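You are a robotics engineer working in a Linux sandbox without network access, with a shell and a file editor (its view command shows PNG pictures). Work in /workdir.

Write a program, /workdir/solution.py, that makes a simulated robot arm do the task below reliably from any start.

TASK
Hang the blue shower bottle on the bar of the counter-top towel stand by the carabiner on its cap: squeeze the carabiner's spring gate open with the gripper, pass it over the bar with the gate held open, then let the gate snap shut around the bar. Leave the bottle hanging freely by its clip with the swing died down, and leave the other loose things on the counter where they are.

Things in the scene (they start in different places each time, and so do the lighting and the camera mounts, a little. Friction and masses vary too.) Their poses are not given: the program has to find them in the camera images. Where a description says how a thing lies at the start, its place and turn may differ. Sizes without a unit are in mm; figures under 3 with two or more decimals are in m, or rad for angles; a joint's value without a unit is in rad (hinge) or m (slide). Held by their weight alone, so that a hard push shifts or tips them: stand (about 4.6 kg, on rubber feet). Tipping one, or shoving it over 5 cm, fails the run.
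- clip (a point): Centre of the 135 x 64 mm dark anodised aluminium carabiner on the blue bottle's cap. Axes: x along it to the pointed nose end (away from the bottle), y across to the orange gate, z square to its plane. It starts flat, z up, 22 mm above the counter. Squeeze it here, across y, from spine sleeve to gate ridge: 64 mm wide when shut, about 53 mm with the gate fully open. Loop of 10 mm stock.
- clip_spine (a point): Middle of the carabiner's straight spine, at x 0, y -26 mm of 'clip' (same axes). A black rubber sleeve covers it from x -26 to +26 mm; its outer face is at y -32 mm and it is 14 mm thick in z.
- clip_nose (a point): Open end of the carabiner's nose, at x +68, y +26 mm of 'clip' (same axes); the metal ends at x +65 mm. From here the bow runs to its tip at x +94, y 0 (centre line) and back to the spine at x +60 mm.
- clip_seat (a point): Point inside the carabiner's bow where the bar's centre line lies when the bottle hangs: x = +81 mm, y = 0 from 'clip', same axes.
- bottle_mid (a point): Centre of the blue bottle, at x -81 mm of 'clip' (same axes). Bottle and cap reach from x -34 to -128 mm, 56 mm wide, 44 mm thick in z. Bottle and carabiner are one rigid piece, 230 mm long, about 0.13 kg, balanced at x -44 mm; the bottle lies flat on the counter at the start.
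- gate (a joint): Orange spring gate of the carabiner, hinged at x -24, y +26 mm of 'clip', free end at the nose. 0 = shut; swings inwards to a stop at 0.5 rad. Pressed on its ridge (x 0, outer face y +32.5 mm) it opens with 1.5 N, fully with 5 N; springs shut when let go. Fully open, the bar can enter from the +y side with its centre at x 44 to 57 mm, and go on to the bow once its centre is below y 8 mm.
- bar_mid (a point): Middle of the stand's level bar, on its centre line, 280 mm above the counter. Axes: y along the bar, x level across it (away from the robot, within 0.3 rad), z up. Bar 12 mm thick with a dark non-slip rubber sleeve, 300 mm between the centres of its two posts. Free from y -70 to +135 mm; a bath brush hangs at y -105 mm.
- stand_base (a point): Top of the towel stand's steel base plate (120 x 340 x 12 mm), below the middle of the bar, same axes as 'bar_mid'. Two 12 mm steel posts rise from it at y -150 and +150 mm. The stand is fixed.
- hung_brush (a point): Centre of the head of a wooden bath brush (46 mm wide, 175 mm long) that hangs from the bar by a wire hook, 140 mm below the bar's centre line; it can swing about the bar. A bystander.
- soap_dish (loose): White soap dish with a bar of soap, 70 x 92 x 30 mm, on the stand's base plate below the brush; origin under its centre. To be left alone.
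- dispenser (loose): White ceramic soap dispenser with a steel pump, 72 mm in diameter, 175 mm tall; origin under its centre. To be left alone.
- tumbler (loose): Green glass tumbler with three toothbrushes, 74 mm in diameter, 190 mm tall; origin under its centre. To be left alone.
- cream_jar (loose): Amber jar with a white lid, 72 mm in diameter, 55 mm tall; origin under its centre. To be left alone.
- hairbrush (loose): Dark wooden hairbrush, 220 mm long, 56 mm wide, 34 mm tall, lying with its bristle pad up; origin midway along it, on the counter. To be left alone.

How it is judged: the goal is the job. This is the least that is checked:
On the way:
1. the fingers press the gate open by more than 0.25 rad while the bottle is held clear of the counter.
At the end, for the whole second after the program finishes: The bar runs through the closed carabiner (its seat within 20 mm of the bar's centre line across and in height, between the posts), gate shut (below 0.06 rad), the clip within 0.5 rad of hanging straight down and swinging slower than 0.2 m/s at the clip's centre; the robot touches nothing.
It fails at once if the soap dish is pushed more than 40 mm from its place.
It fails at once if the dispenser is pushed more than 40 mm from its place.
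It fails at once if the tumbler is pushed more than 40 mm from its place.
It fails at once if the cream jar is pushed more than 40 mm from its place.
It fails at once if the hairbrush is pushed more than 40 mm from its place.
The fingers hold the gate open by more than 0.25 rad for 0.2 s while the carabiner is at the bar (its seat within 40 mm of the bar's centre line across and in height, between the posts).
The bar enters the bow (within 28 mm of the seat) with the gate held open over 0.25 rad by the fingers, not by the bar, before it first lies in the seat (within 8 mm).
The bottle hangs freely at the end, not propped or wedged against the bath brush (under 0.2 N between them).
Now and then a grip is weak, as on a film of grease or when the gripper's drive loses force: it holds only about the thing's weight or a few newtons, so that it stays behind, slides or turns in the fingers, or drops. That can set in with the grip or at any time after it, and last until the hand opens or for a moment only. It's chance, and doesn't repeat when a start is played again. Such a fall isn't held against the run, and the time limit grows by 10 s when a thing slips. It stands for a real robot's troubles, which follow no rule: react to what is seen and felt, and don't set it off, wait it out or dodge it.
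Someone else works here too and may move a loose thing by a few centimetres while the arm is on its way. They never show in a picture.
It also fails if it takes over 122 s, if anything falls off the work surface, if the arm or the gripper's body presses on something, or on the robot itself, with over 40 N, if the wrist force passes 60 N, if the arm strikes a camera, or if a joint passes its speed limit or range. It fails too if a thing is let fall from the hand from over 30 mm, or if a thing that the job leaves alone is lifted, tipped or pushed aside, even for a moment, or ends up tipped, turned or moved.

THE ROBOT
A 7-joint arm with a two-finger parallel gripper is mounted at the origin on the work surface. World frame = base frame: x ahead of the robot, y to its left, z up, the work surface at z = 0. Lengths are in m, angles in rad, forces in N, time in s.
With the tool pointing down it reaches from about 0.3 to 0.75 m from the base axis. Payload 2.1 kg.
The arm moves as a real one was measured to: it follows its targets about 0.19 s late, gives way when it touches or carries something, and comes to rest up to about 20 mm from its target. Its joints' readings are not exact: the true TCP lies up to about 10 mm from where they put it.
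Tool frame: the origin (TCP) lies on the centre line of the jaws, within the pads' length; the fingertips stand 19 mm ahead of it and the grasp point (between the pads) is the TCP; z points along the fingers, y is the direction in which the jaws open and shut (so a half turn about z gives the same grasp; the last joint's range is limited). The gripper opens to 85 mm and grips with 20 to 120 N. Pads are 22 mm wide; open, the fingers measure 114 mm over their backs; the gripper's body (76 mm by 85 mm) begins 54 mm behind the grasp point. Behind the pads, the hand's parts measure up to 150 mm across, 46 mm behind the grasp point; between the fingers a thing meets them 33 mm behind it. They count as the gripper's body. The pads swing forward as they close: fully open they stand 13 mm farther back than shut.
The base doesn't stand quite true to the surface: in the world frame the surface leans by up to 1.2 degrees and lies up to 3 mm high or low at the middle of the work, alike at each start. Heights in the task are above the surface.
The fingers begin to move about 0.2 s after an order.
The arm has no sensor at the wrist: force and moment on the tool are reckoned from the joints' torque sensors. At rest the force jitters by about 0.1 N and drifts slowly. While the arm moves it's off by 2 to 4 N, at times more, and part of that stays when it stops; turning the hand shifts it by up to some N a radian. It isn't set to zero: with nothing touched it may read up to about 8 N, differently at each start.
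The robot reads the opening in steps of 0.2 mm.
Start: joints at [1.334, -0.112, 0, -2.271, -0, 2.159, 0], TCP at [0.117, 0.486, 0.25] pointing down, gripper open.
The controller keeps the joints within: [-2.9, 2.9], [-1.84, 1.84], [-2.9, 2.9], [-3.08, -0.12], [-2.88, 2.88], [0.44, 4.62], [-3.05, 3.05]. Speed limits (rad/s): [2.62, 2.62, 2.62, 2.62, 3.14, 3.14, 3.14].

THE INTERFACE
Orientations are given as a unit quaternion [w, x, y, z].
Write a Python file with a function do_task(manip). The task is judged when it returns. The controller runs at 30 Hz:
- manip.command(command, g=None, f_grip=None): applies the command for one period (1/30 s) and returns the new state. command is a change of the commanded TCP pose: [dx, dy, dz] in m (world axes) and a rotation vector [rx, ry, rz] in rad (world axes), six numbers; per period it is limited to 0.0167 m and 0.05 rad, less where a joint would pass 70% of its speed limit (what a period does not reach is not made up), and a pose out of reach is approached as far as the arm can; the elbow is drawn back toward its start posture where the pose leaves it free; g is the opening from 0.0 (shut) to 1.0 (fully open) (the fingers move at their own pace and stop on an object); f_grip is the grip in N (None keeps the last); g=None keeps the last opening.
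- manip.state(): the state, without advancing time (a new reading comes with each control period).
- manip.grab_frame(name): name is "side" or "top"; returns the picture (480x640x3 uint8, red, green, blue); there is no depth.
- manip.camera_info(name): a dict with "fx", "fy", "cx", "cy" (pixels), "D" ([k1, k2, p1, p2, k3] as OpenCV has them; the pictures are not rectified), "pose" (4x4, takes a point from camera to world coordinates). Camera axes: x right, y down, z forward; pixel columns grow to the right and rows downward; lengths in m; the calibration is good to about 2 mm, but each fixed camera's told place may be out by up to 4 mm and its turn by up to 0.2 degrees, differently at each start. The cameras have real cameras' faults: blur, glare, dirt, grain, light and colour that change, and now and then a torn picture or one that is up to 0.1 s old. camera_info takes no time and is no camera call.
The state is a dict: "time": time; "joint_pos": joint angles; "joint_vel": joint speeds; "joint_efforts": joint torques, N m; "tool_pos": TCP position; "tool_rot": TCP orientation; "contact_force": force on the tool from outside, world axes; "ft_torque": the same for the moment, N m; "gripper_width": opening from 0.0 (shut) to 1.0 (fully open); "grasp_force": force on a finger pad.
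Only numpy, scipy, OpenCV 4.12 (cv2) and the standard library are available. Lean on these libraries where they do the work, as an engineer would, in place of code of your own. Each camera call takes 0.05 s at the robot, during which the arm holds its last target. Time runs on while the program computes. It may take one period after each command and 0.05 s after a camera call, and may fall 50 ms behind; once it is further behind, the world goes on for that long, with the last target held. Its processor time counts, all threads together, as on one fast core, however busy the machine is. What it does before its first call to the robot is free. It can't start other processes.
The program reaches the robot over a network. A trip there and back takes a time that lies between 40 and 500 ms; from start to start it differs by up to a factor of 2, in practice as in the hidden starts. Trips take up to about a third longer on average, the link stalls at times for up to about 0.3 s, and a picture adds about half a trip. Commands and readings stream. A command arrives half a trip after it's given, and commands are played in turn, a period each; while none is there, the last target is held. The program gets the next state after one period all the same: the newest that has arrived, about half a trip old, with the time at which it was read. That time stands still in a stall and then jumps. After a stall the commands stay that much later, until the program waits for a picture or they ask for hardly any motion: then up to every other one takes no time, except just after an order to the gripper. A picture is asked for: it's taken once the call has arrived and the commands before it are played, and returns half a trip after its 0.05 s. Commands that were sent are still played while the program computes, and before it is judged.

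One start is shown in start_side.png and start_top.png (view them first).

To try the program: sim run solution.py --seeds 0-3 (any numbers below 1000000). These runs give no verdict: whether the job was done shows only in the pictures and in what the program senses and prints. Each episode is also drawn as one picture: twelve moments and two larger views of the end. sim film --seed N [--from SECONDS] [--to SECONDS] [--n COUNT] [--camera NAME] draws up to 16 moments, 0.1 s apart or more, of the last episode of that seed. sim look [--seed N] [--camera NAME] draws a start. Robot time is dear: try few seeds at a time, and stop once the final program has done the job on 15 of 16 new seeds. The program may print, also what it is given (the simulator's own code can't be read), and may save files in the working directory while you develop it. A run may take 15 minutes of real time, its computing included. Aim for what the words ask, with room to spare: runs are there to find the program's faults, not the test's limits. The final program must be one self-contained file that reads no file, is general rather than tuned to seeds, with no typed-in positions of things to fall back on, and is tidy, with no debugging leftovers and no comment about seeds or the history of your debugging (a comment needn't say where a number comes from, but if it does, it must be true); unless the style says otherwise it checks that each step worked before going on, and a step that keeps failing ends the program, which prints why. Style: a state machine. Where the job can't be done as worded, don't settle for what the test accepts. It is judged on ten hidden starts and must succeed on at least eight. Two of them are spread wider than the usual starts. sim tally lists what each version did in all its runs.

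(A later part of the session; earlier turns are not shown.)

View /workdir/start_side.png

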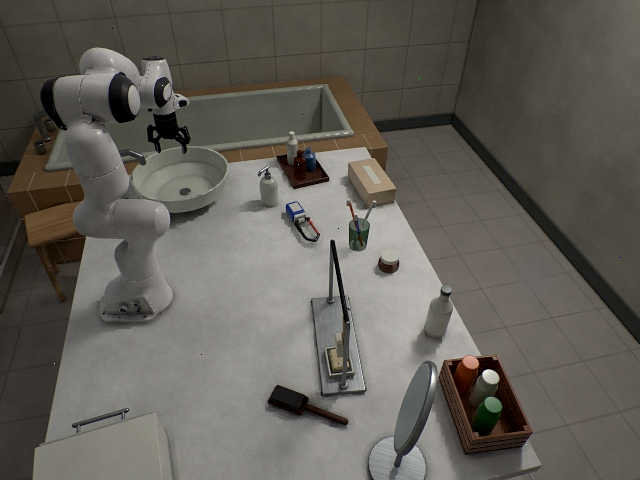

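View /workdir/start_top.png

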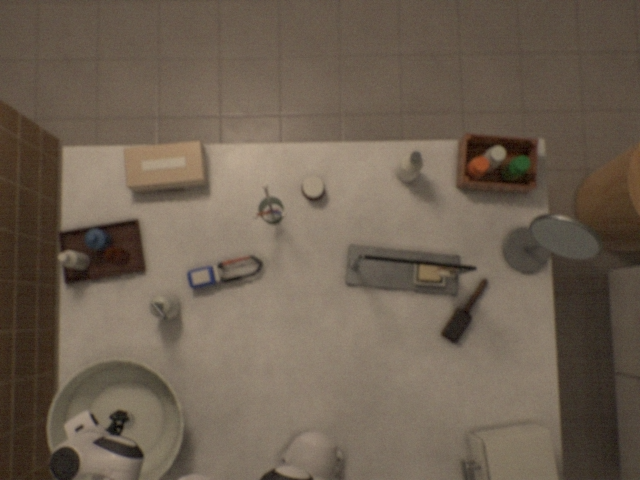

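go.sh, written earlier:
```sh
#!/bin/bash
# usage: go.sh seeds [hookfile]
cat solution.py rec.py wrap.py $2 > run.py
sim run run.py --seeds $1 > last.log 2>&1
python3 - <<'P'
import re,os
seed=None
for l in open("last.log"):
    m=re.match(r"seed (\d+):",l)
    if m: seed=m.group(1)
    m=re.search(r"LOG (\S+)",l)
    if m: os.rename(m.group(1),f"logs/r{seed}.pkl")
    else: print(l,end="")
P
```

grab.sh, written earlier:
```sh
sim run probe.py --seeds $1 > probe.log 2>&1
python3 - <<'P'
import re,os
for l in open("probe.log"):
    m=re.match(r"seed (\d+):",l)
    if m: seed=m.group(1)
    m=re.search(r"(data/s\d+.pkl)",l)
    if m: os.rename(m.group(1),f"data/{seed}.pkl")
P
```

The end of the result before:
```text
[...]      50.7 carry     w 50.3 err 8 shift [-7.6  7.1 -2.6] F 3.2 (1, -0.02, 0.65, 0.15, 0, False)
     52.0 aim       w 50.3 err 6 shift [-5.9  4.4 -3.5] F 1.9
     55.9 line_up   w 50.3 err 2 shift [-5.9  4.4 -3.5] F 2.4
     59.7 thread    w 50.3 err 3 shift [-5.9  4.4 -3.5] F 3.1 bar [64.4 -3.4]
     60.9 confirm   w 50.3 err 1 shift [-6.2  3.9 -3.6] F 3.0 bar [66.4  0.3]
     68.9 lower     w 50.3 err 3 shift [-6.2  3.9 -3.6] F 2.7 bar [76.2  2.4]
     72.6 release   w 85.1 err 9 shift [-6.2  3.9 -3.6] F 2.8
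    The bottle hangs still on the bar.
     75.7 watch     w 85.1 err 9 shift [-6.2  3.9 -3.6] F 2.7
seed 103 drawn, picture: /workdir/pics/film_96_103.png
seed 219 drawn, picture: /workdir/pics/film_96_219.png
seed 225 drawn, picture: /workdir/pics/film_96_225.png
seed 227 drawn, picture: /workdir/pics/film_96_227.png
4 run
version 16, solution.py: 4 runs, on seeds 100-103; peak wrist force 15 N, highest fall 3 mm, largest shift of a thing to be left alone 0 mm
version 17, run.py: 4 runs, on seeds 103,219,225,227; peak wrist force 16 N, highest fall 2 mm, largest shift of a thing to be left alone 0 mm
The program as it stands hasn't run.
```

```bash
cd /workdir && export OMP_NUM_THREADS=1 OPENBLAS_NUM_THREADS=1 && python3 - <<'E'
from show import *
for seed,t in ((103,7.5),(219,7.2),(225,7.9),(227,8.5)):
    L=load(seed); B=L["notes"][0][5]["clip"]; st=min((l[2] for l in L["log"]),key=lambda s:abs(s["time"]-t))
    print(seed,st["tool_pos"]-B[:3,3],norm(st["tool_pos"]-B[:3,3]),norm(st["tool_pos"]-apply(B,[(-.081,0,0)])[0]))
E
bash grab.sh 230-259; python3 t_survey.py "range(230,260)" | cut -c1-240; python3 t_err.py
```

```text
103 [-0.001 -0.003  0.279] 0.27949335007452475 0.2933167102847607
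219 [-0.005  0.076  0.274] 0.28469655731469073 0.2751125755116864
225 [-0.077 -0.109  0.264] 0.2963260302283496 0.2739101704058325
227 [-0.041 -0.07   0.182] 0.1990623388726781 0.1804415568431504
230 bottle 0.88 both 0.83 scores [0.72 0.64] stand 0.72 [ 0.41  -0.193] [0.47  0.093] [ 1.3 -3.1 -3. ] [ 1.6 -0.8 -0.5] [0.51 0.45 0.74 0.06] room 1.07 0
231 bottle 0.87 both 0.75 scores [0.73 0.51] stand 0.65 [ 0.425 -0.099] [0.645 0.2  ] [ 0.1 -3.6 -3.7] [ 1.5 -0.5 -0. ] [0.46 0.47 0.81 0.08 0.66 0.56] room 1.07 0
232 bottle 0.86 both 0.86 scores [0.73 0.64] stand 0.73 [ 0.484 -0.28 ] [0.585 0.199] [0.5 3.2 3.4] [1.3 0.7 1. ] [0.5  0.46 0.77 0.14] room 1.09 0
233 bottle 0.89 both 0.80 scores [0.61 0.58] stand 0.79 [ 0.47  -0.266] [0.534 0.177] [2.4 1.8 2.6] [ 1.  -0.5 -0.2] [0.47 0.47 0.78 0.05] room 0.87 0
234 bottle 0.90 both 0.74 scores [0.85 0.63] stand 0.75 [0.479 0.275] [ 0.543 -0.257] [ 1.8 -2.1 -1.8] [0.6 0.4 0.5] [0.43 0.6  0.76 0.09] room 1.06 0
235 bottle 0.87 both 0.83 scores [0.46 0.56] stand 0.74 [ 0.489 -0.173] [0.64  0.213] [ 0.4 -2.3 -2.4] [ 0.  -0.3 -0.3] [ 0.77  0.14  0.73 -0.21  0.5   0.41  0.64  0.6 ] room 0.68 0
236 bottle 0.88 both 0.74 scores [0.66 0.51] stand 0.73 [ 0.537 -0.263] [0.467 0.088] [-0.2 -0.7 -0.8] [1.2 0.2 0.5] [0.46 0.46 0.8  0.07] room 0.92 0
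237 bottle 0.87 both 0.74 scores [0.68 0.58] stand 0.81 [0.579 0.15 ] [ 0.582 -0.241] [ 4.8 -1.4 -0.3] [-0.1 -0.5 -0.6] [0.46 0.43 0.8  0.11] room 1.09 0
238 bottle 0.91 both 0.77 scores [0.82 0.59] stand 0.78 [0.518 0.17 ] [ 0.408 -0.253] [-0.4  2.4  2.3] [ 0.4 -0.9 -0.8] [0.51 0.46 0.75 0.14] room 1.09 0
239 bottle 0.86 both 0.85 scores [0.83 0.52] stand 0.75 [0.512 0.154] [ 0.492 -0.266] [-2.9  0.1 -0.6] [ 1.  -0.9 -0.6] [ 0.47  0.44  0.76  0.1   0.85 -0.31] room 1.09 0
240 bottle 0.82 both 0.85 scores [0.79 0.52] stand 0.77 [ 0.445 -0.304] [0.504 0.175] [0.5 2.5 2.8] [0.6 0.5 0.7] [0.51 0.48 0.79 0.07] room 0.92 0
241 bottle 0.66 both 0.55 scores [0.65 0.32] stand 0.66 [ 0.576 -0.306] [0.531 0.142] [ 0.5 -0.3 -0.2] [ 0.9 -0.4 -0.2] [0.51 0.44 0.8  0.08] room 1.09 0
242 bottle 0.83 both 0.69 scores [0.64 0.54] stand 0.73 [ 0.479 -0.261] [0.46  0.306] [0.5 0.7 0.9] [ 1.3 -0.7 -0.3] [0.46 0.5  0.73 0.06 0.66 0.64] room 1.09 0
243 bottle 0.89 both 0.80 scores [0.56 0.52] stand 0.80 [ 0.519 -0.115] [0.462 0.171] [3.2 2.2 3.2] [1.3 0.5 0.8] [0.52 0.46 0.77 0.11] room 0.83 0.15
244 bottle 0.87 both 0.81 scores [0.67 0.6 ] stand 0.78 [ 0.408 -0.165] [0.465 0.283] [-4.8 -0.5 -1.7] [ 1.1 -0.1  0.2] [0.52 0.42 0.78 0.07] room 1.07 0
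245 bottle 0.85 both 0.79 scores [0.69 0.54] stand 0.62 [ 0.588 -0.092] [0.468 0.306] [ 0.6 -0.1  0. ] [ 0.8 -0.6 -0.4] [ 0.51  0.44  0.78  0.09  0.85 -0.32] room 0.81 0
246 bottle 0.87 both 0.80 scores [0.83 0.65] stand 0.73 [0.627 0.252] [ 0.576 -0.321] [ 4.1 -3.2 -2.2] [-1.   0.9  0.7] [0.46 0.47 0.8  0.09] room 1.09 0
247 bottle 0.88 both 0.84 scores [0.87 0.55] stand 0.84 [0.681 0.104] [ 0.399 -0.306] [0.2 1.9 2. ] [-0.4 -0.5 -0.7] [0.5  0.41 0.84 0.18] room 0.91 0
248 bottle 0.91 both 0.86 scores [0.91 0.5 ] stand 0.80 [0.658 0.156] [ 0.527 -0.285] [ 1.  -0.5 -0.3] [0.3 0.2 0.2] [0.43 0.45 0.8  0.11] room 0.93 0
249 bottle 0.91 both 0.84 scores [0.69 0.59] stand 0.80 [ 0.473 -0.095] [0.545 0.191] [-3.   2.8  2.2] [0.6 0.5 0.6] [0.46 0.48 0.78 0.06] room 1.09 0
250 bottle 0.90 both 0.86 scores [0.78 0.6 ] stand 0.78 [0.437 0.214] [ 0.531 -0.193] [-0.7  2.8  2.8] [ 0.2 -0.7 -0.7] [ 0.79  0.14  0.66  0.63  0.49  0.47  0.78 -0.14] room 1.09 0
251 bottle 0.87 both 0.84 scores [0.83 0.59] stand 0.76 [0.604 0.238] [ 0.58  -0.225] [-0.9 -2.6 -3. ] [0.3 0.  0.1] [0.47 0.44 0.77 0.08] room 0.72 0
252 bottle 0.87 both 0.84 scores [0.75 0.62] stand 0.62 [0.643 0.091] [ 0.407 -0.296] [ 0.3 -1.3 -1.2] [0.4 0.  0.1] [0.53 0.46 0.78 0.1 ] room 1.09 0
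253 bottle 0.87 both 0.87 scores [0.92 0.57] stand 0.71 [0.615 0.228] [ 0.541 -0.157] [-2.9  4.4  3.8] [ 0.3 -0.6 -0.5] [0.51 0.45 0.76 0.16] room 1.09 0
254 bottle 0.85 both 0.83 scores [0.42 0.57] stand 0.69 [ 0.5   -0.149] [0.593 0.22 ] [ 0.6 -1.9 -1.9] [ 0.6 -0.4 -0.3] [ 0.82  0.17  0.77 -0.2   0.49  0.45  0.66  0.64] room 1.09 0
255 bottle 0.89 both 0.82 scores [0.61 0.55] stand 0.78 [ 0.459 -0.257] [0.511 0.148] [-1.5 -3.8 -4.4] [0.6 0.3 0.5] [0.48 0.43 0.73 0.04] room 1.07 0
256 bottle 0.89 both 0.78 scores [0.8  0.64] stand 0.80 [0.704 0.125] [ 0.502 -0.258] [ 0.1 -4.1 -4.1] [0.1 1.5 1.5] [0.54 0.46 0.84 0.1 ] room 0.94 0
257 bottle 0.87 both 0.79 scores [0.58 0.62] stand 0.75 [ 0.497 -0.124] [0.543 0.305] [2.7 1.3 2.1] [1.2 0.6 0.9] [0.47 0.5  0.8  0.06] room 0.61 0.15
258 bottle 0.71 both 0.67 scores [0.66 0.5 ] stand 0.71 [ 0.506 -0.262] [0.495 0.268] [-2.8  0.8  0.1] [0.6 0.7 0.9] [0.44 0.39 0.76 0.06] room 0.51 -0.2
259 bottle 0.87 both 0.81 scores [0.73 0.57] stand 0.82 [0.565 0.195] [ 0.5   -0.183] [-1.3  3.5  3.3] [ 1.  -1.  -0.8] [ 0.54  0.44  0.78  0.06  0.84 -0.32  0.72 -0.14] room 1.09 0
290 44 298 404 395 
 235 room 0.68 errand 1.09 n 134 cpu 0.00 0.23 [-0.016 -0.011 -1.   ] [0.561 0.172]
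213 46 242 93 367 399 363 192 277 233 119 375 305 208 312 
 251 room 0.72 errand 0.72 n 42 cpu 0.00 0.79 [-0.016 -0.01  -1.   ] [ 0.438 -0.063]
128 136 114 313 241 
 257 room 0.61 errand 1.07 n 119 cpu 0.00 0.77 [-0.016 -0.01  -1.   ] [0.543 0.305]

 258 room 0.51 errand 0.33 n 254 cpu 0.00 0.23 [-0.418 -0.074 -0.905] [0.534 0.188]
165
```

```bash
cd /workdir && export OMP_NUM_THREADS=1 OPENBLAS_NUM_THREADS=1 && python3 - <<'E'
s=open("/workdir/solution.py").read()
def rep(a,b,n=1):
    global s
    assert s.count(a)==n,(a,s.count(a)); s=s.replace(a,b)
rep('''    for cue in (dispenser, tumbler) * 2:
''','''    for cue in 2 * sorted((dispenser, tumbler), key=lambda cue: -soft(round_thing + cue, .8).max()):
''')
rep('''        if seen < .6:
            raise Trouble("the bottle is not seen")''','''        if seen < .5:
            raise Trouble("the bottle is not seen")''')
open("/workdir/solution.py","w").write(s)
E
python3 t_survey.py "[*range(18),*range(20,28),103,*range(200,260)]" > /tmp/s.txt; python3 - <<'E'
import pickle,numpy as np
R=pickle.load(open("logs/scenes2.pkl","rb"))
for i,(S,B,U) in R.items():
    U=U[:,:2]; d=[u for u in U if .3<u[0]<.7 and .35<u[1]<.61 and not(u[0]>.62 and u[1]>.52)]; t=[u for u in U if u[0]>.7 and 0<u[1]<.2]
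    other=[u.round(2) for u in U if not any(u is x or (u==x).all() for x in d+t) and not(u[0]>.83 and u[1]<-.28) and not(u[0]>.62 and u[1]>.52)]
    if len(d)!=1 or len(t)!=1 or other: print(i,len(d),len(t),other)
print(len(R))
E
python3 t_survey.py "[241,258,213,235]" b | cut -c1-200
```

View /workdir/pics/z.png

```text
254 1 1 [array([ 0.77, -0.2 ])]
259 1 1 [array([ 0.72, -0.14])]
87
241 bottle 0.66 both 0.55 scores [0.65 0.32] stand 0.66 [ 0.576 -0.306] [0.531 0.142] [ 0.5 -0.3 -0.2] [ 0.9 -0.4 -0.2] [0.51 0.44 0.8  0.08] room 1.09 0
258 bottle 0.71 both 0.67 scores [0.66 0.5 ] stand 0.71 [ 0.506 -0.262] [0.495 0.268] [-2.8  0.8  0.1] [0.6 0.7 0.9] [0.76 0.06 0.44 0.39] room 0.51 -0.2
213 bottle 0.76 both 0.67 scores [0.51 0.46] stand 0.72 [ 0.56  -0.082] [0.572 0.274] [3.3 0.9 1.8] [ 1.4 -0.9 -0.6] [0.45 0.43 0.72 0.16] room 1.09 0
235 bottle 0.87 both 0.83 scores [0.46 0.56] stand 0.74 [ 0.489 -0.173] [0.64  0.213] [ 0.4 -2.3 -2.4] [ 0.  -0.3 -0.3] [0.76 0.14 0.5  0.41] room 0.76 0
```

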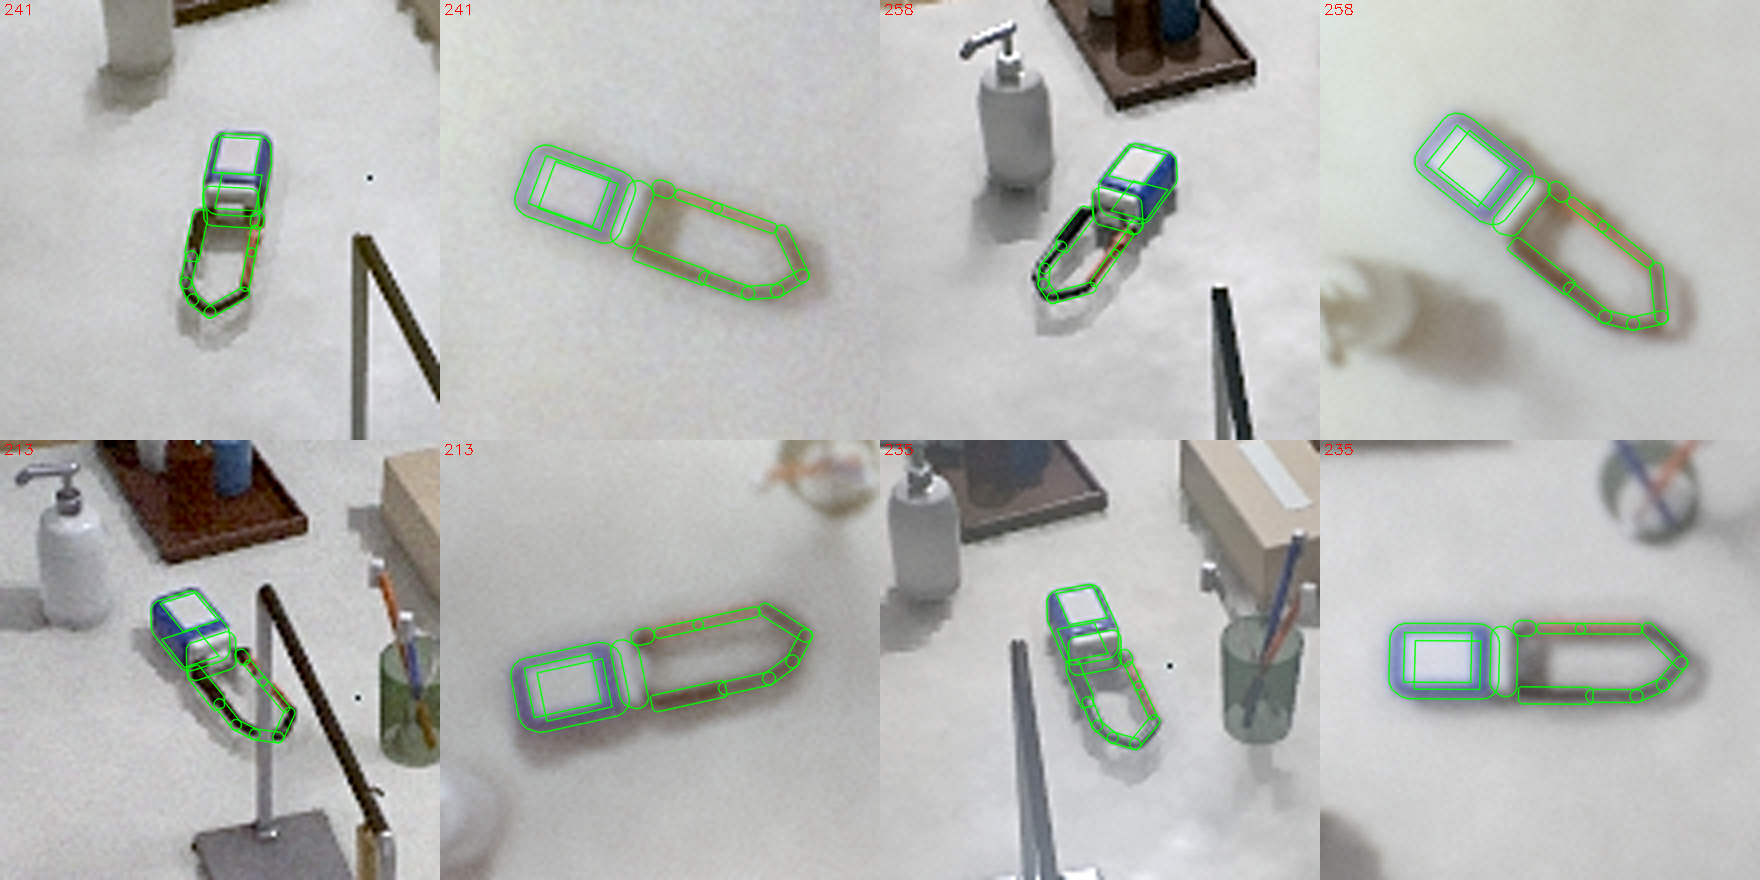

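```bash
cd /workdir && python3 - <<'E'
s=open("/workdir/solution.py").read()
def rep(a,b,n=1):
    global s
    assert s.count(a)==n,(a,s.count(a)); s=s.replace(a,b)
rep("if seen < (.5 if moved else .35):","if seen < (.45 if moved else .3):")
rep('''        if seen < .5:
            raise Trouble("the bottle is not seen lying''','''        if seen < .45:
            raise Trouble("the bottle is not seen lying''')
open("/workdir/solution.py","w").write(s)
E
./go.sh 241,258,207 | grep -v "survey\|feel"; grep fit_hanging last.log | awk '{print $3}' | tr '\n' ' '; sim tally | tail -2
```

```text
seed 241: ran (58.88 s, 4.12 s of it while the program computed)
  peaks (forces smoothed over 0.04 s; joint_speed as a share of its limit): {'wrist_N': 11.86, 'joint_speed': 0.24}
            fit_lying seen 0.67 at [530.6 141.4  20. ] up 1.00
            plan_grasp room 1.09 (0, False) stand [ 576.4 -305.9] 0.05
      8.2 approach  w 85.1 err 6 shift [0. 0. 0.] F 4.3
            fit_lying seen 0.49 at [531.4 142.6  20. ] up 1.00
      9.9 sight     w 85.1 err 7 shift [-7.6  0.7 -0. ] F 2.6 tilt 0 lag 17
     13.5 straddle  w 85.1 err 23 shift [-7.6  0.7 -0. ] F 2.8
     20.4 grasp     w 49.8 err 2 shift [-7.   4.6 -3.7] F 7.3
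            fit_held score [47. 10.] grip [  3.3  -0.8   5.2 -47.3  -7.7   2.9] shift [0.8 0.4 1.3]
     23.6 lift      w 49.8 err 1 shift [-7.   4.6 -3.7] F 2.9
     29.1 carry     w 49.8 err 7 shift [-7.   4.6 -3.7] F 3.7 (1, -0.02, 0.65, 0.15, 0, False)
            fit_held score [55. 31.] grip [ -2.3  -1.7  -2.1   5.6 -12.8   4.5] shift [ 3.9  2.3 -1.4]
     30.6 aim       w 49.8 err 6 shift [-3.1  6.9 -5.1] F 3.0
     34.8 line_up   w 49.8 err 2 shift [-3.1  6.9 -5.1] F 2.7
     38.8 thread    w 49.8 err 3 shift [-3.1  6.9 -5.1] F 3.1 bar [63.6 -1.7]
            fit_held score [45. 27.] grip [-2.9 -1.6 -1.5 28.6 -8.1 -2.4] shift [-0.5 -0.3 -0.2]
     40.3 confirm   w 49.8 err 1 shift [-3.6  6.6 -5.3] F 1.4 bar [67.1 -0.5]
     48.1 lower     w 49.8 err 1 shift [-3.6  6.6 -5.3] F 3.3 bar [75.4 -0.7]
     51.9 release   w 85.1 err 6 shift [-3.6  6.6 -5.3] F 2.4
    The bottle hangs still on the bar.
     57.2 watch     w 85.1 err 6 shift [-3.6  6.6 -5.3] F 1.2
seed 258: ran (58.13 s, 4.82 s of it while the program computed)
  peaks (forces smoothed over 0.04 s; joint_speed as a share of its limit): {'wrist_N': 14.66, 'joint_speed': 0.27}; upsets: ['bottle was moved 15 mm at 8.5 s']
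            fit_lying seen 0.72 at [494.4 268.4  19.4] up 1.00
            plan_grasp room 0.51 (-0.2, False) stand [ 506.5 -261.8] -0.13
            plan_grasp room 1.09 (0, False) stand [ 506.5 -261.8] -0.13
            plan_errand room 0.33 up 1.0 to [533.9 188.1] tool z [-41.8  -7.4 -90.5] -> [-41.8  -7.4 -90.5]
      9.3 approach  w 85.1 err 11 shift [0. 0. 0.] F 3.3
            fit_lying seen 0.68 at [499.6 255.6  19.4] up 1.00
     10.7 sight     w 85.1 err 10 shift [-7.3 -0.1  0. ] F 1.0 tilt -0.2 lag 16
     14.7 straddle  w 85.1 err 20 shift [-7.3 -0.1  0. ] F 2.4
     21.1 grasp     w 49.1 err 3 shift [-6.8  3.6 -3.2] F 14.4
            fit_held score [55. 22.] grip [ -2.6  -1.3  -0.8 -63.5  -0.4  21.7] shift [-0.1 -4.3  3.4]
     24.3 lift      w 49.1 err 3 shift [-6.8  3.6 -3.2] F 2.9
     29.9 carry     w 49.1 err 6 shift [-6.8  3.6 -3.2] F 2.8 (1, -0.02, 0.65, 0.15, 0, False)
            fit_held score [47. 36.] grip [-4.1 -1.8  0.1 54.5 10.9 26.9] shift [ 2.6  3.9 -6.1]
     31.3 aim       w 49.1 err 5 shift [-4.2  7.4 -9.3] F 1.8
     36.1 line_up   w 49.1 err 2 shift [-4.2  7.4 -9.3] F 2.3
     40.1 thread    w 49.1 err 3 shift [-4.2  7.4 -9.3] F 2.6 bar [64.  -3.8]
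            fit_held score [45. 34.] grip [-4.3 -2.9 -0.5 63.  13.9 25.6] shift [-0.2  0.1  0.5]
     41.5 confirm   w 49.1 err 3 shift [-4.5  7.5 -8.8] F 2.3 bar [68.4  2.9]
     49.3 lower     w 49.1 err 1 shift [-4.5  7.5 -8.8] F 3.0 bar [75.7 -0.8]
     53.2 release   w 85.1 err 8 shift [-4.5  7.5 -8.8] F 2.2
    The bottle hangs still on the bar.
     56.5 watch     w 85.1 err 7 shift [-4.5  7.5 -8.8] F 1.0
seed 207: ran (58.25 s, 3.82 s of it while the program computed)
  peaks (forces smoothed over 0.04 s; joint_speed as a share of its limit): {'wrist_N': 14.1, 'joint_speed': 0.23}; upsets: ['bottle was moved 16 mm at 8.1 s']
            fit_lying seen 0.88 at [ 503.1 -159.6   23.5] up 1.00
            plan_grasp room 1.09 (0, False) stand [498.  128.7] 0.15
      9.1 approach  w 85.1 err 6 shift [0. 0. 0.] F 4.4
            fit_lying seen 0.66 at [ 520.4 -157.4   23.2] up 1.00
     10.5 sight     w 85.1 err 7 shift [-5.9  6.1 -0. ] F 1.7 tilt 0 lag 16
     14.7 straddle  w 85.1 err 20 shift [-5.9  6.1 -0. ] F 2.1
     21.3 grasp     w 48.9 err 3 shift [-5.3  8.5 -3.2] F 10.9
            fit_held score [27. 19.] grip [  1.1   1.1   0.6   4.2 -35.4  34.1] shift [ 1.2 -1.8  3.7]
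     24.4 lift      w 48.9 err 1 shift [-5.3  8.5 -3.2] F 3.1
     30.7 carry     w 48.9 err 9 shift [-5.3  8.5 -3.2] F 3.1 (1, -0.02, 0.65, 0.15, 0, False)
            fit_held score [55. 38.] grip [-4.3 -0.9  0.2 58.   4.8 28.9] shift [-3.8 -6.6 -0.9]
     32.2 aim       w 48.9 err 8 shift [-9.   1.9 -4.1] F 1.8
     36.1 line_up   w 48.9 err 2 shift [-9.   1.9 -4.1] F 3.6
     40.2 thread    w 48.9 err 8 shift [-9.   1.9 -4.1] F 2.0 bar [57.6  0.3]
            fit_held score [65. 35.] grip [-5.1 -1.3 -0.4 71.7  8.8 31.5] shift [-0.4 -0.1  1.1]
     41.5 confirm   w 48.9 err 5 shift [-9.5  1.8 -2.9] F 1.7 bar [62.1 -1.8]
     49.4 lower     w 48.9 err 2 shift [-9.5  1.8 -2.9] F 2.9 bar [74.3 -0.8]
     53.2 release   w 85.1 err 3 shift [-9.5  1.8 -2.9] F 2.4
    The bottle hangs still on the bar.
     56.6 watch     w 85.1 err 2 shift [-9.5  1.8 -2.9] F 0.9
seed 207 drawn, picture: /workdir/pics/film_129_207.png
seed 241 drawn, picture: /workdir/pics/film_129_241.png
seed 258 drawn, picture: /workdir/pics/film_129_258.png
3 run
0.40 0.38 0.37 0.37 0.38 0.38 0.49 0.49 0.49 0.49 0.39 0.41 0.39 0.42 version 18, run.py: 3 runs, on seeds 207,241,258; peak wrist force 15 N, highest fall 5 mm, largest shift of a thing to be left alone 0 mm
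The program as it stands hasn't run.
```

```bash
cd /workdir && python3 mkhook.py '[((463,-169),"line_up",1.0,85,0.6),((556,-155),"carry",2.2,85,0.6)]' > hook.py; ./go.sh 3,6 hook.py | grep -v "survey\|straddle\|feel\|fit_held"; sim tally | tail -2
```

```text
seed 3: ran (111.3 s, 8.23 s of it while the program computed)
  peaks (forces smoothed over 0.04 s; joint_speed as a share of its limit): {'wrist_N': 20.23, 'joint_speed': 0.35}; upsets: ['bottle was moved 25 mm at 7.3 s']
            fit_lying seen 0.79 at [457.2 188.2  20.8] up 1.00
            plan_grasp room 1.09 (0, False) stand [ 556.1 -155. ] 0.15
      8.3 approach  w 85.1 err 6 shift [0. 0. 0.] F 3.9
            fit_lying seen 0.59 at [445.2 210.4  20.8] up 1.00
     10.1 sight     w 85.1 err 6 shift [-4.3 -4.1 -0.1] F 1.4 tilt 0 lag 21
     21.3 grasp     w 49.6 err 3 shift [-3.9 -0.6 -3.2] F 12.2
     24.9 lift      w 49.6 err 2 shift [-3.9 -0.6 -3.2] F 3.0
       HOOK loosen ('carry', 2.2, 85, 0.6) 27.7833
       HOOK restore
     28.6 carry     w 60.1 err 124 shift [-3.9 -0.6 -3.2] F 3.0 (1, -0.02, 0.65, 0.15, 0, False)
    28.6 s, carry: the fingers are 60 mm apart, not holding the gate open
     29.3 check_hold w 55.1 err 3 shift [-3.9 -0.6 -3.2]
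     29.4 carry     w 34.6 err 5 shift [-3.9 -0.6 -3.2] F 1.9 (1, -0.02, 0.65, 0.15, 0, False)
    29.4 s, carry: the fingers are 35 mm apart, not holding the gate open
    The bottle has slipped out of the fingers.
     31.9 check_hold w 85.1 err 4 shift [-3.9 -0.6 -3.2] F 1.5
            fit_lying seen 0.77 at [  90.7 -113.4   32.3] up 1.00
     33.6 search    w 85.1 err 4 shift [-3.9 -0.6 -3.2] F 1.3
            plan_grasp room -1.72 (0.3, False) stand [ 556.1 -155. ] 0.15
            plan_grasp room 1.09 (0, False) stand [ 556.1 -155. ] 0.15
            plan_errand room 0.55 up 1.0 to [292.7 258.4] tool z [ -1.   55.3 -83.3] -> [ -4.7  55.5 -83. ]
     41.4 approach  w 85.1 err 8 shift [-3.9 -0.6 -3.2] F 3.8
            fit_lying seen 0.77 at [  90.4 -113.3   32.3] up 1.00
     43.2 sight     w 85.1 err 9 shift [ 5.3  4.6 -3.2] F 2.4 tilt 0.3 lag 20
     49.2 clasp_body w 55.8 err 2 shift [ 5.3  4.6 -3.2] F 17.2
     59.5 move_aside w 71.6 err 56 shift [ 5.3  4.6 -3.2] F 22.8
            plan_grasp room 1.09 (0, False) stand [ 556.1 -155. ] 0.15
     63.6 approach  w 85.1 err 6 shift [ 5.3  4.6 -3.2] F 3.5
            fit_lying seen 0.76 at [294.6 256.3  22.7] up 1.00
     65.4 sight     w 85.1 err 5 shift [-3.2 -1.3 -3.2] F 1.3 tilt 0 lag 20
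     71.8 grasp     w 50.5 err 4 shift [-3.2 -1.3 -3.2] F 6.9
     75.5 lift      w 50.3 err 12 shift [-3.2 -1.3 -3.2] F 9.6
     80.8 carry     w 50.3 err 10 shift [-3.2 -1.3 -3.2] F 3.0 (1, -0.02, 0.65, 0.15, 0, False)
     82.5 aim       w 50.3 err 10 shift [-2.8  0.8 -3.1] F 3.0
     87.3 line_up   w 50.3 err 1 shift [-2.8  0.8 -3.1] F 2.1
     91.5 thread    w 50.3 err 6 shift [-2.8  0.8 -3.1] F 2.7 bar [62.1 -6.9]
     93.1 confirm   w 50.3 err 1 shift [-2.5 -0.1 -2.8] F 1.9 bar [66.8  1.7]
    101.1 lower     w 50.3 err 2 shift [-2.5 -0.1 -2.8] F 2.3 bar [76.4  0.6]
    105.2 release   w 85.1 err 8 shift [-2.5 -0.1 -2.8] F 3.2
    The bottle hangs still on the bar.
    109.5 watch     w 85.1 err 8 shift [-2.5 -0.1 -2.8] F 1.8
seed 6: stopped at 122.01 s: out of time (122.01 s, 9.28 s of it while the program computed)
  peaks (forces smoothed over 0.04 s; joint_speed as a share of its limit): {'wrist_N': 21.3, 'joint_speed': 0.53}
            fit_lying seen 0.87 at [582.  230.9  18.4] up 1.00
            plan_grasp room 0.77 (0, False) stand [ 463.2 -169. ] 0.07
      7.9 approach  w 85.1 err 6 shift [0. 0. 0.] F 3.6
            fit_lying seen 0.79 at [582.3 231.7  18.4] up 1.00
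      9.7 sight     w 85.1 err 8 shift [-6.4 -2.7 -0. ] F 2.0 tilt 0 lag 21
     21.9 grasp     w 50.1 err 3 shift [-5.4  2.  -4.1] F 12.4
     25.6 lift      w 50.1 err 2 shift [-5.4  2.  -4.1] F 3.4
     30.7 carry     w 50.1 err 8 shift [-5.4  2.  -4.1] F 4.2 (1, -0.02, 0.5, 0.3, 0, False)
     32.5 aim       w 50.1 err 6 shift [-3.5 -0.3 -1.1] F 3.6
       HOOK loosen ('line_up', 1.0, 85, 0.6) 34.4417
       HOOK restore
     35.2 line_up   w 58.4 err 37 shift [-3.5 -0.3 -1.1] F 3.1
    35.2 s, line_up: the fingers are 58 mm apart, not holding the gate open
     39.4 back_out  w 0.0 err 7 shift [-3.5 -0.3 -1.1] F 2.3
    The bottle has slipped out of the fingers.
     41.2 check_hold w 85.1 err 6 shift [-3.5 -0.3 -1.1] F 1.8
            fit_lying seen 0.76 at [ 242.9 -332.1   40.9] up 0.01
     43.0 search    w 85.1 err 6 shift [-3.5 -0.3 -1.1] F 1.2
            plan_grasp room 1.07 (0, True) stand [ 463.2 -169. ] 0.07
            plan_errand room 0.56 up 1.0 to [361.5 180. ] tool z [ -7.   -4.9 -99.6] -> [ 60.9 -39.5 -68.8]
     49.4 approach  w 85.1 err 5 shift [-3.5 -0.3 -1.1] F 3.5
            fit_lying seen 0.75 at [ 243.  -332.1   40.9] up 0.01
     51.4 sight     w 85.1 err 2 shift [-1.3  7.  -4.2] F 2.1 tilt 0 lag 22
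     56.7 clasp_body w 43.4 err 2 shift [-1.3  7.  -4.2] F 2.6
     68.5 move_aside w 59.4 err 61 shift [-1.3  7.  -4.2] F 24.0
            plan_grasp room 1.07 (0, True) stand [ 463.2 -169. ] 0.07
     73.6 approach  w 85.1 err 3 shift [-1.3  7.  -4.2] F 5.3
            fit_lying seen 0.75 at [352.7 179.   22.5] up 1.00
     75.4 sight     w 85.1 err 3 shift [-4.3  3.2 -4.1] F 0.6 tilt 0 lag 21
     81.3 grasp     w 42.2 err 4 shift [-4.3  3.2 -4.1] F 5.1
    81.3 s, grasp: the fingers are 42 mm apart, not holding the gate open
     85.6 rise      w 85.1 err 11 shift [-4.3  3.2 -4.1] F 3.3
            fit_lying seen 0.71 at [358.8 182.   22.4] up 1.00
     87.3 sight     w 85.1 err 11 shift [-4.2  2.2 -4.1] F 2.2 tilt 0 lag 21
     94.9 grasp     w 46.7 err 2 shift [-4.2  2.2 -4.1] F 6.5
     98.8 lift      w 46.7 err 11 shift [-4.2  2.2 -4.1] F 6.8
    103.3 carry     w 44.9 err 114 shift [-4.2  2.2 -4.1] F 4.2 (-1, -0.02, 0.65, 0.45, 0.15, False)
    103.3 s, carry: the fingers are 45 mm apart, not holding the gate open
    104.1 check_hold w 42.0 err 29 shift [-4.2  2.2 -4.1]
    114.5 put_down  w 41.8 err 4 shift [-4.2  2.2 -4.1] F 6.6
    118.0 rise      w 85.1 err 10 shift [-4.2  2.2 -4.1] F 1.8
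            fit_lying seen 0.68 at [359.3 182.6  22.4] up 1.00
    119.8 sight     w 85.1 err 9 shift [-4.4  1.7 -4.1] F 1.0 tilt 0 lag 21
seed 3 drawn, picture: /workdir/pics/film_131_3.png
seed 6 drawn, picture: /workdir/pics/film_131_6.png
2 run
version 19, run.py: 2 runs, on seeds 3,6; peak wrist force 21 N, highest fall 208 mm, largest shift of a thing to be left alone 17 mm
The program as it stands hasn't run.
```

```bash
cd /workdir && export OMP_NUM_THREADS=1 OPENBLAS_NUM_THREADS=1 && awk '/seed 6: /,0' last.log | grep "fit_held\| grasp \| straddle\| lift" | cut -c1-150; python3 - <<'E'
from show import *
np.set_printoptions(precision=1)
L=load(6); G=L["notes"][-1][1]; cams=setup(L)
for n in L["notes"][:-1]:
    s=n[5]
    if n[0]=="sight":
        V,st=views_of(L,cams,n); a,b,c,T=hides(s,st)
        r=[fit_lying(v,s["clip"],a+b+c) for v in (V,V[:1],V[1:])]
        print("sight",s["clip"][:3,3]*1e3,s["clip"][:3,0]*100,[((inv(s["clip"])@x[0])[:2,3]*1e3,round(x[1],2)) for x in r])
    if n[0]=="grasp":
        for k in range(n[2]-50,n[2],7):
            st=L["log"][k][2]; T=inv(s["clip"])@pose(pos=G[k][2])@tp(st); print("   ",round(st["time"],1),T[:3,3]*1e3,round(st["gripper_width"]*85,1),st["contact_force"]-G[k][4])
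E
python3 show.py 6 sight,lift
```

View /workdir/pics/z.png

```text
     13.9 straddle  w 85.1 err [  1.9   1.1 -31.4  -2.2  -0.5 -12.9] shift [-6.4 -2.7 -0. ] F 1.9
     21.9 grasp     w 50.1 err [-2.3 -0.5 -1.6 -1.1  3.2 -0.1] shift [-5.4  2.  -4.1] F 12.4
            fit_held score [65. 20.] grip [ 1.   1.6 -0.8 10.6 -9.7 -7.3] shift [-0.4 -2.5  1.4]
     25.6 lift      w 50.1 err [-1.  -1.5  0.9 -4.2 -3.4  0.2] shift [-5.4  2.  -4.1] F 3.4
            fit_held score [70. 46.] grip [-1.5  1.5 -0.7  3.5  1.   5.6] shift [ 1.9 -2.3  3. ]
     54.6 straddle  w 85.1 err [ -0.2  -0.2 -27.7  -0.5   4.7  -4. ] shift [-1.3  7.  -4.2] F 2.6
     79.0 straddle  w 85.1 err [  0.8   1.2 -27.7   0.8   4.4  -0.4] shift [-4.3  3.2 -4.1] F 2.2
     81.3 grasp     w 42.2 err [-2.4 -1.4 -2.7 -1.6  5.1  0.4] shift [-4.3  3.2 -4.1] F 5.1
     91.5 straddle  w 85.1 err [ -0.   -1.3 -27.5  -1.3   1.1   0.5] shift [-4.2  2.2 -4.1] F 2.8
     94.9 grasp     w 46.7 err [-0.8 -1.1 -1.7 -4.4  4.8  0.6] shift [-4.2  2.2 -4.1] F 6.5
            fit_held score [46. 19.] grip [ -5.8  -0.4  -2.4 -66.6 -37.4  30.6] shift [ 0.  -7.5  5.1]
     98.8 lift      w 46.7 err [-6.3 -3.6  8.5 -8.2 13.7  0.7] shift [-4.2  2.2 -4.1] F 6.8
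            fit_held score [44. -2.] grip [-19.3   1.1  -7.1 -58.4  50.8  34.1] shift [-0.7 -3.2  2.9]
    121.7 straddle  w 85.1 err [  3.8   3.4  -9.1   9.8 -17.7   5.6] shift [-4.4  1.7 -4.1] F 2.9
sight [582.3 231.7  18.4] [53.3 84.6 -1.7] [(array([-0.,  0.]), 0.79), (array([1.3, 0.2]), 0.76), (array([-0.7,  0.4]), 0.9)]
    20.1 [ 6.4 -4.2 -3.5] 85.1 [ 0.7  1.6 -0.7]
    20.5 [ 5.2 -3.3 -4. ] 85.1 [ 0.3  1.1 -0.2]
    20.7 [ 5.1 -2.7 -4.1] 85.1 [ 0.3 -0.4 -0.2]
    20.9 [ 4.4 -2.  -3.9] 85.1 [ 0.4 -0.4 -0.7]
    21.2 [ 3.9 -1.5 -3.1] 85.1 [ 0.3 -0.8 -1.1]
    21.4 [ 3.4 -1.4 -2.3] 76.3 [ 0.5 -0.9 -0.7]
    21.7 [ 3.2 -1.9 -0.6] 50.1 [ 0.4 -0.6  0.1]
    21.9 [ 2.6 -1.7 -0.3] 50.1 [ 0.8 -0.5 -0.4]
sight [ 243.  -332.1   40.9] [-87.7 -47.4   8.5] [(array([-0., -0.]), 0.75), (array([-0.,  0.]), 0.75), (array([3.3, 0.3]), 0.52)]
sight [352.7 179.   22.5] [-50.2 -86.5   1.7] [(array([0., 0.]), 0.75), (array([-0.4, -0. ]), 0.75), (array([2. , 0.3]), 0.79)]
    79.7 [ 2.3 -1.1  1. ] 85.1 [-1.3 -0.6  0.3]
    79.9 [ 1.5 -0.6 -0.9] 85.1 [-0.3  0.5  0.1]
    80.2 [ 1.1 -0.2 -0.6] 85.1 [-0.2  0.6  0.1]
    80.3 [ 0.6  0.1 -0.3] 85.1 [-0.4  0.7  0. ]
    80.6 [ 0.4  0.3 -0.2] 82.7 [-0.2  0.3 -0. ]
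    80.8 [-0.   0.2 -0.1] 47.2 [-0.1 -1.   4.6]
    81.1 [-1.4  1.4  0.7] 42.2 [-0.9 -0.   2.1]
    81.3 [-1.4  1.4  0.7] 42.2 [-0.8 -0.1  2.2]
sight [358.8 182.   22.4] [-43.  -90.3   1.6] [(array([-0., -0.]), 0.7), (array([-0.3, -0. ]), 0.7), (array([1.8, 0.3]), 0.78)]
    93.2 [ 2.1 -1.8 -1.7] 85.1 [-0.   0.3  1.2]
    93.5 [ 1.7 -1.5 -1.5] 85.1 [-0.2  0.2 -0.1]
    93.7 [ 1.7 -1.4 -1.5] 85.1 [-0.2  0.1 -0. ]
    94.0 [ 1.5 -1.3 -1.4] 85.1 [-0.2  0.2  0.2]
    94.2 [ 1.4 -1.2 -1.3] 71.8 [-0.5  0.1 -0. ]
    94.5 [ 0.6 -0.5 -0.8] 47.9 [-1.9 -0.9  4.8]
    94.7 [-0.3  0.2 -0.3] 46.7 [-1.1 -0.2  2.3]
    94.9 [-0.3  0.2 -0.2] 46.7 [-1.1 -0.2  2.3]
sight [359.3 182.6  22.4] [-35.2 -93.6   1.5] [(array([0., 0.]), 0.68), (array([-0.3,  0. ]), 0.68), (array([ 2. , -0.1]), 0.78)]
```

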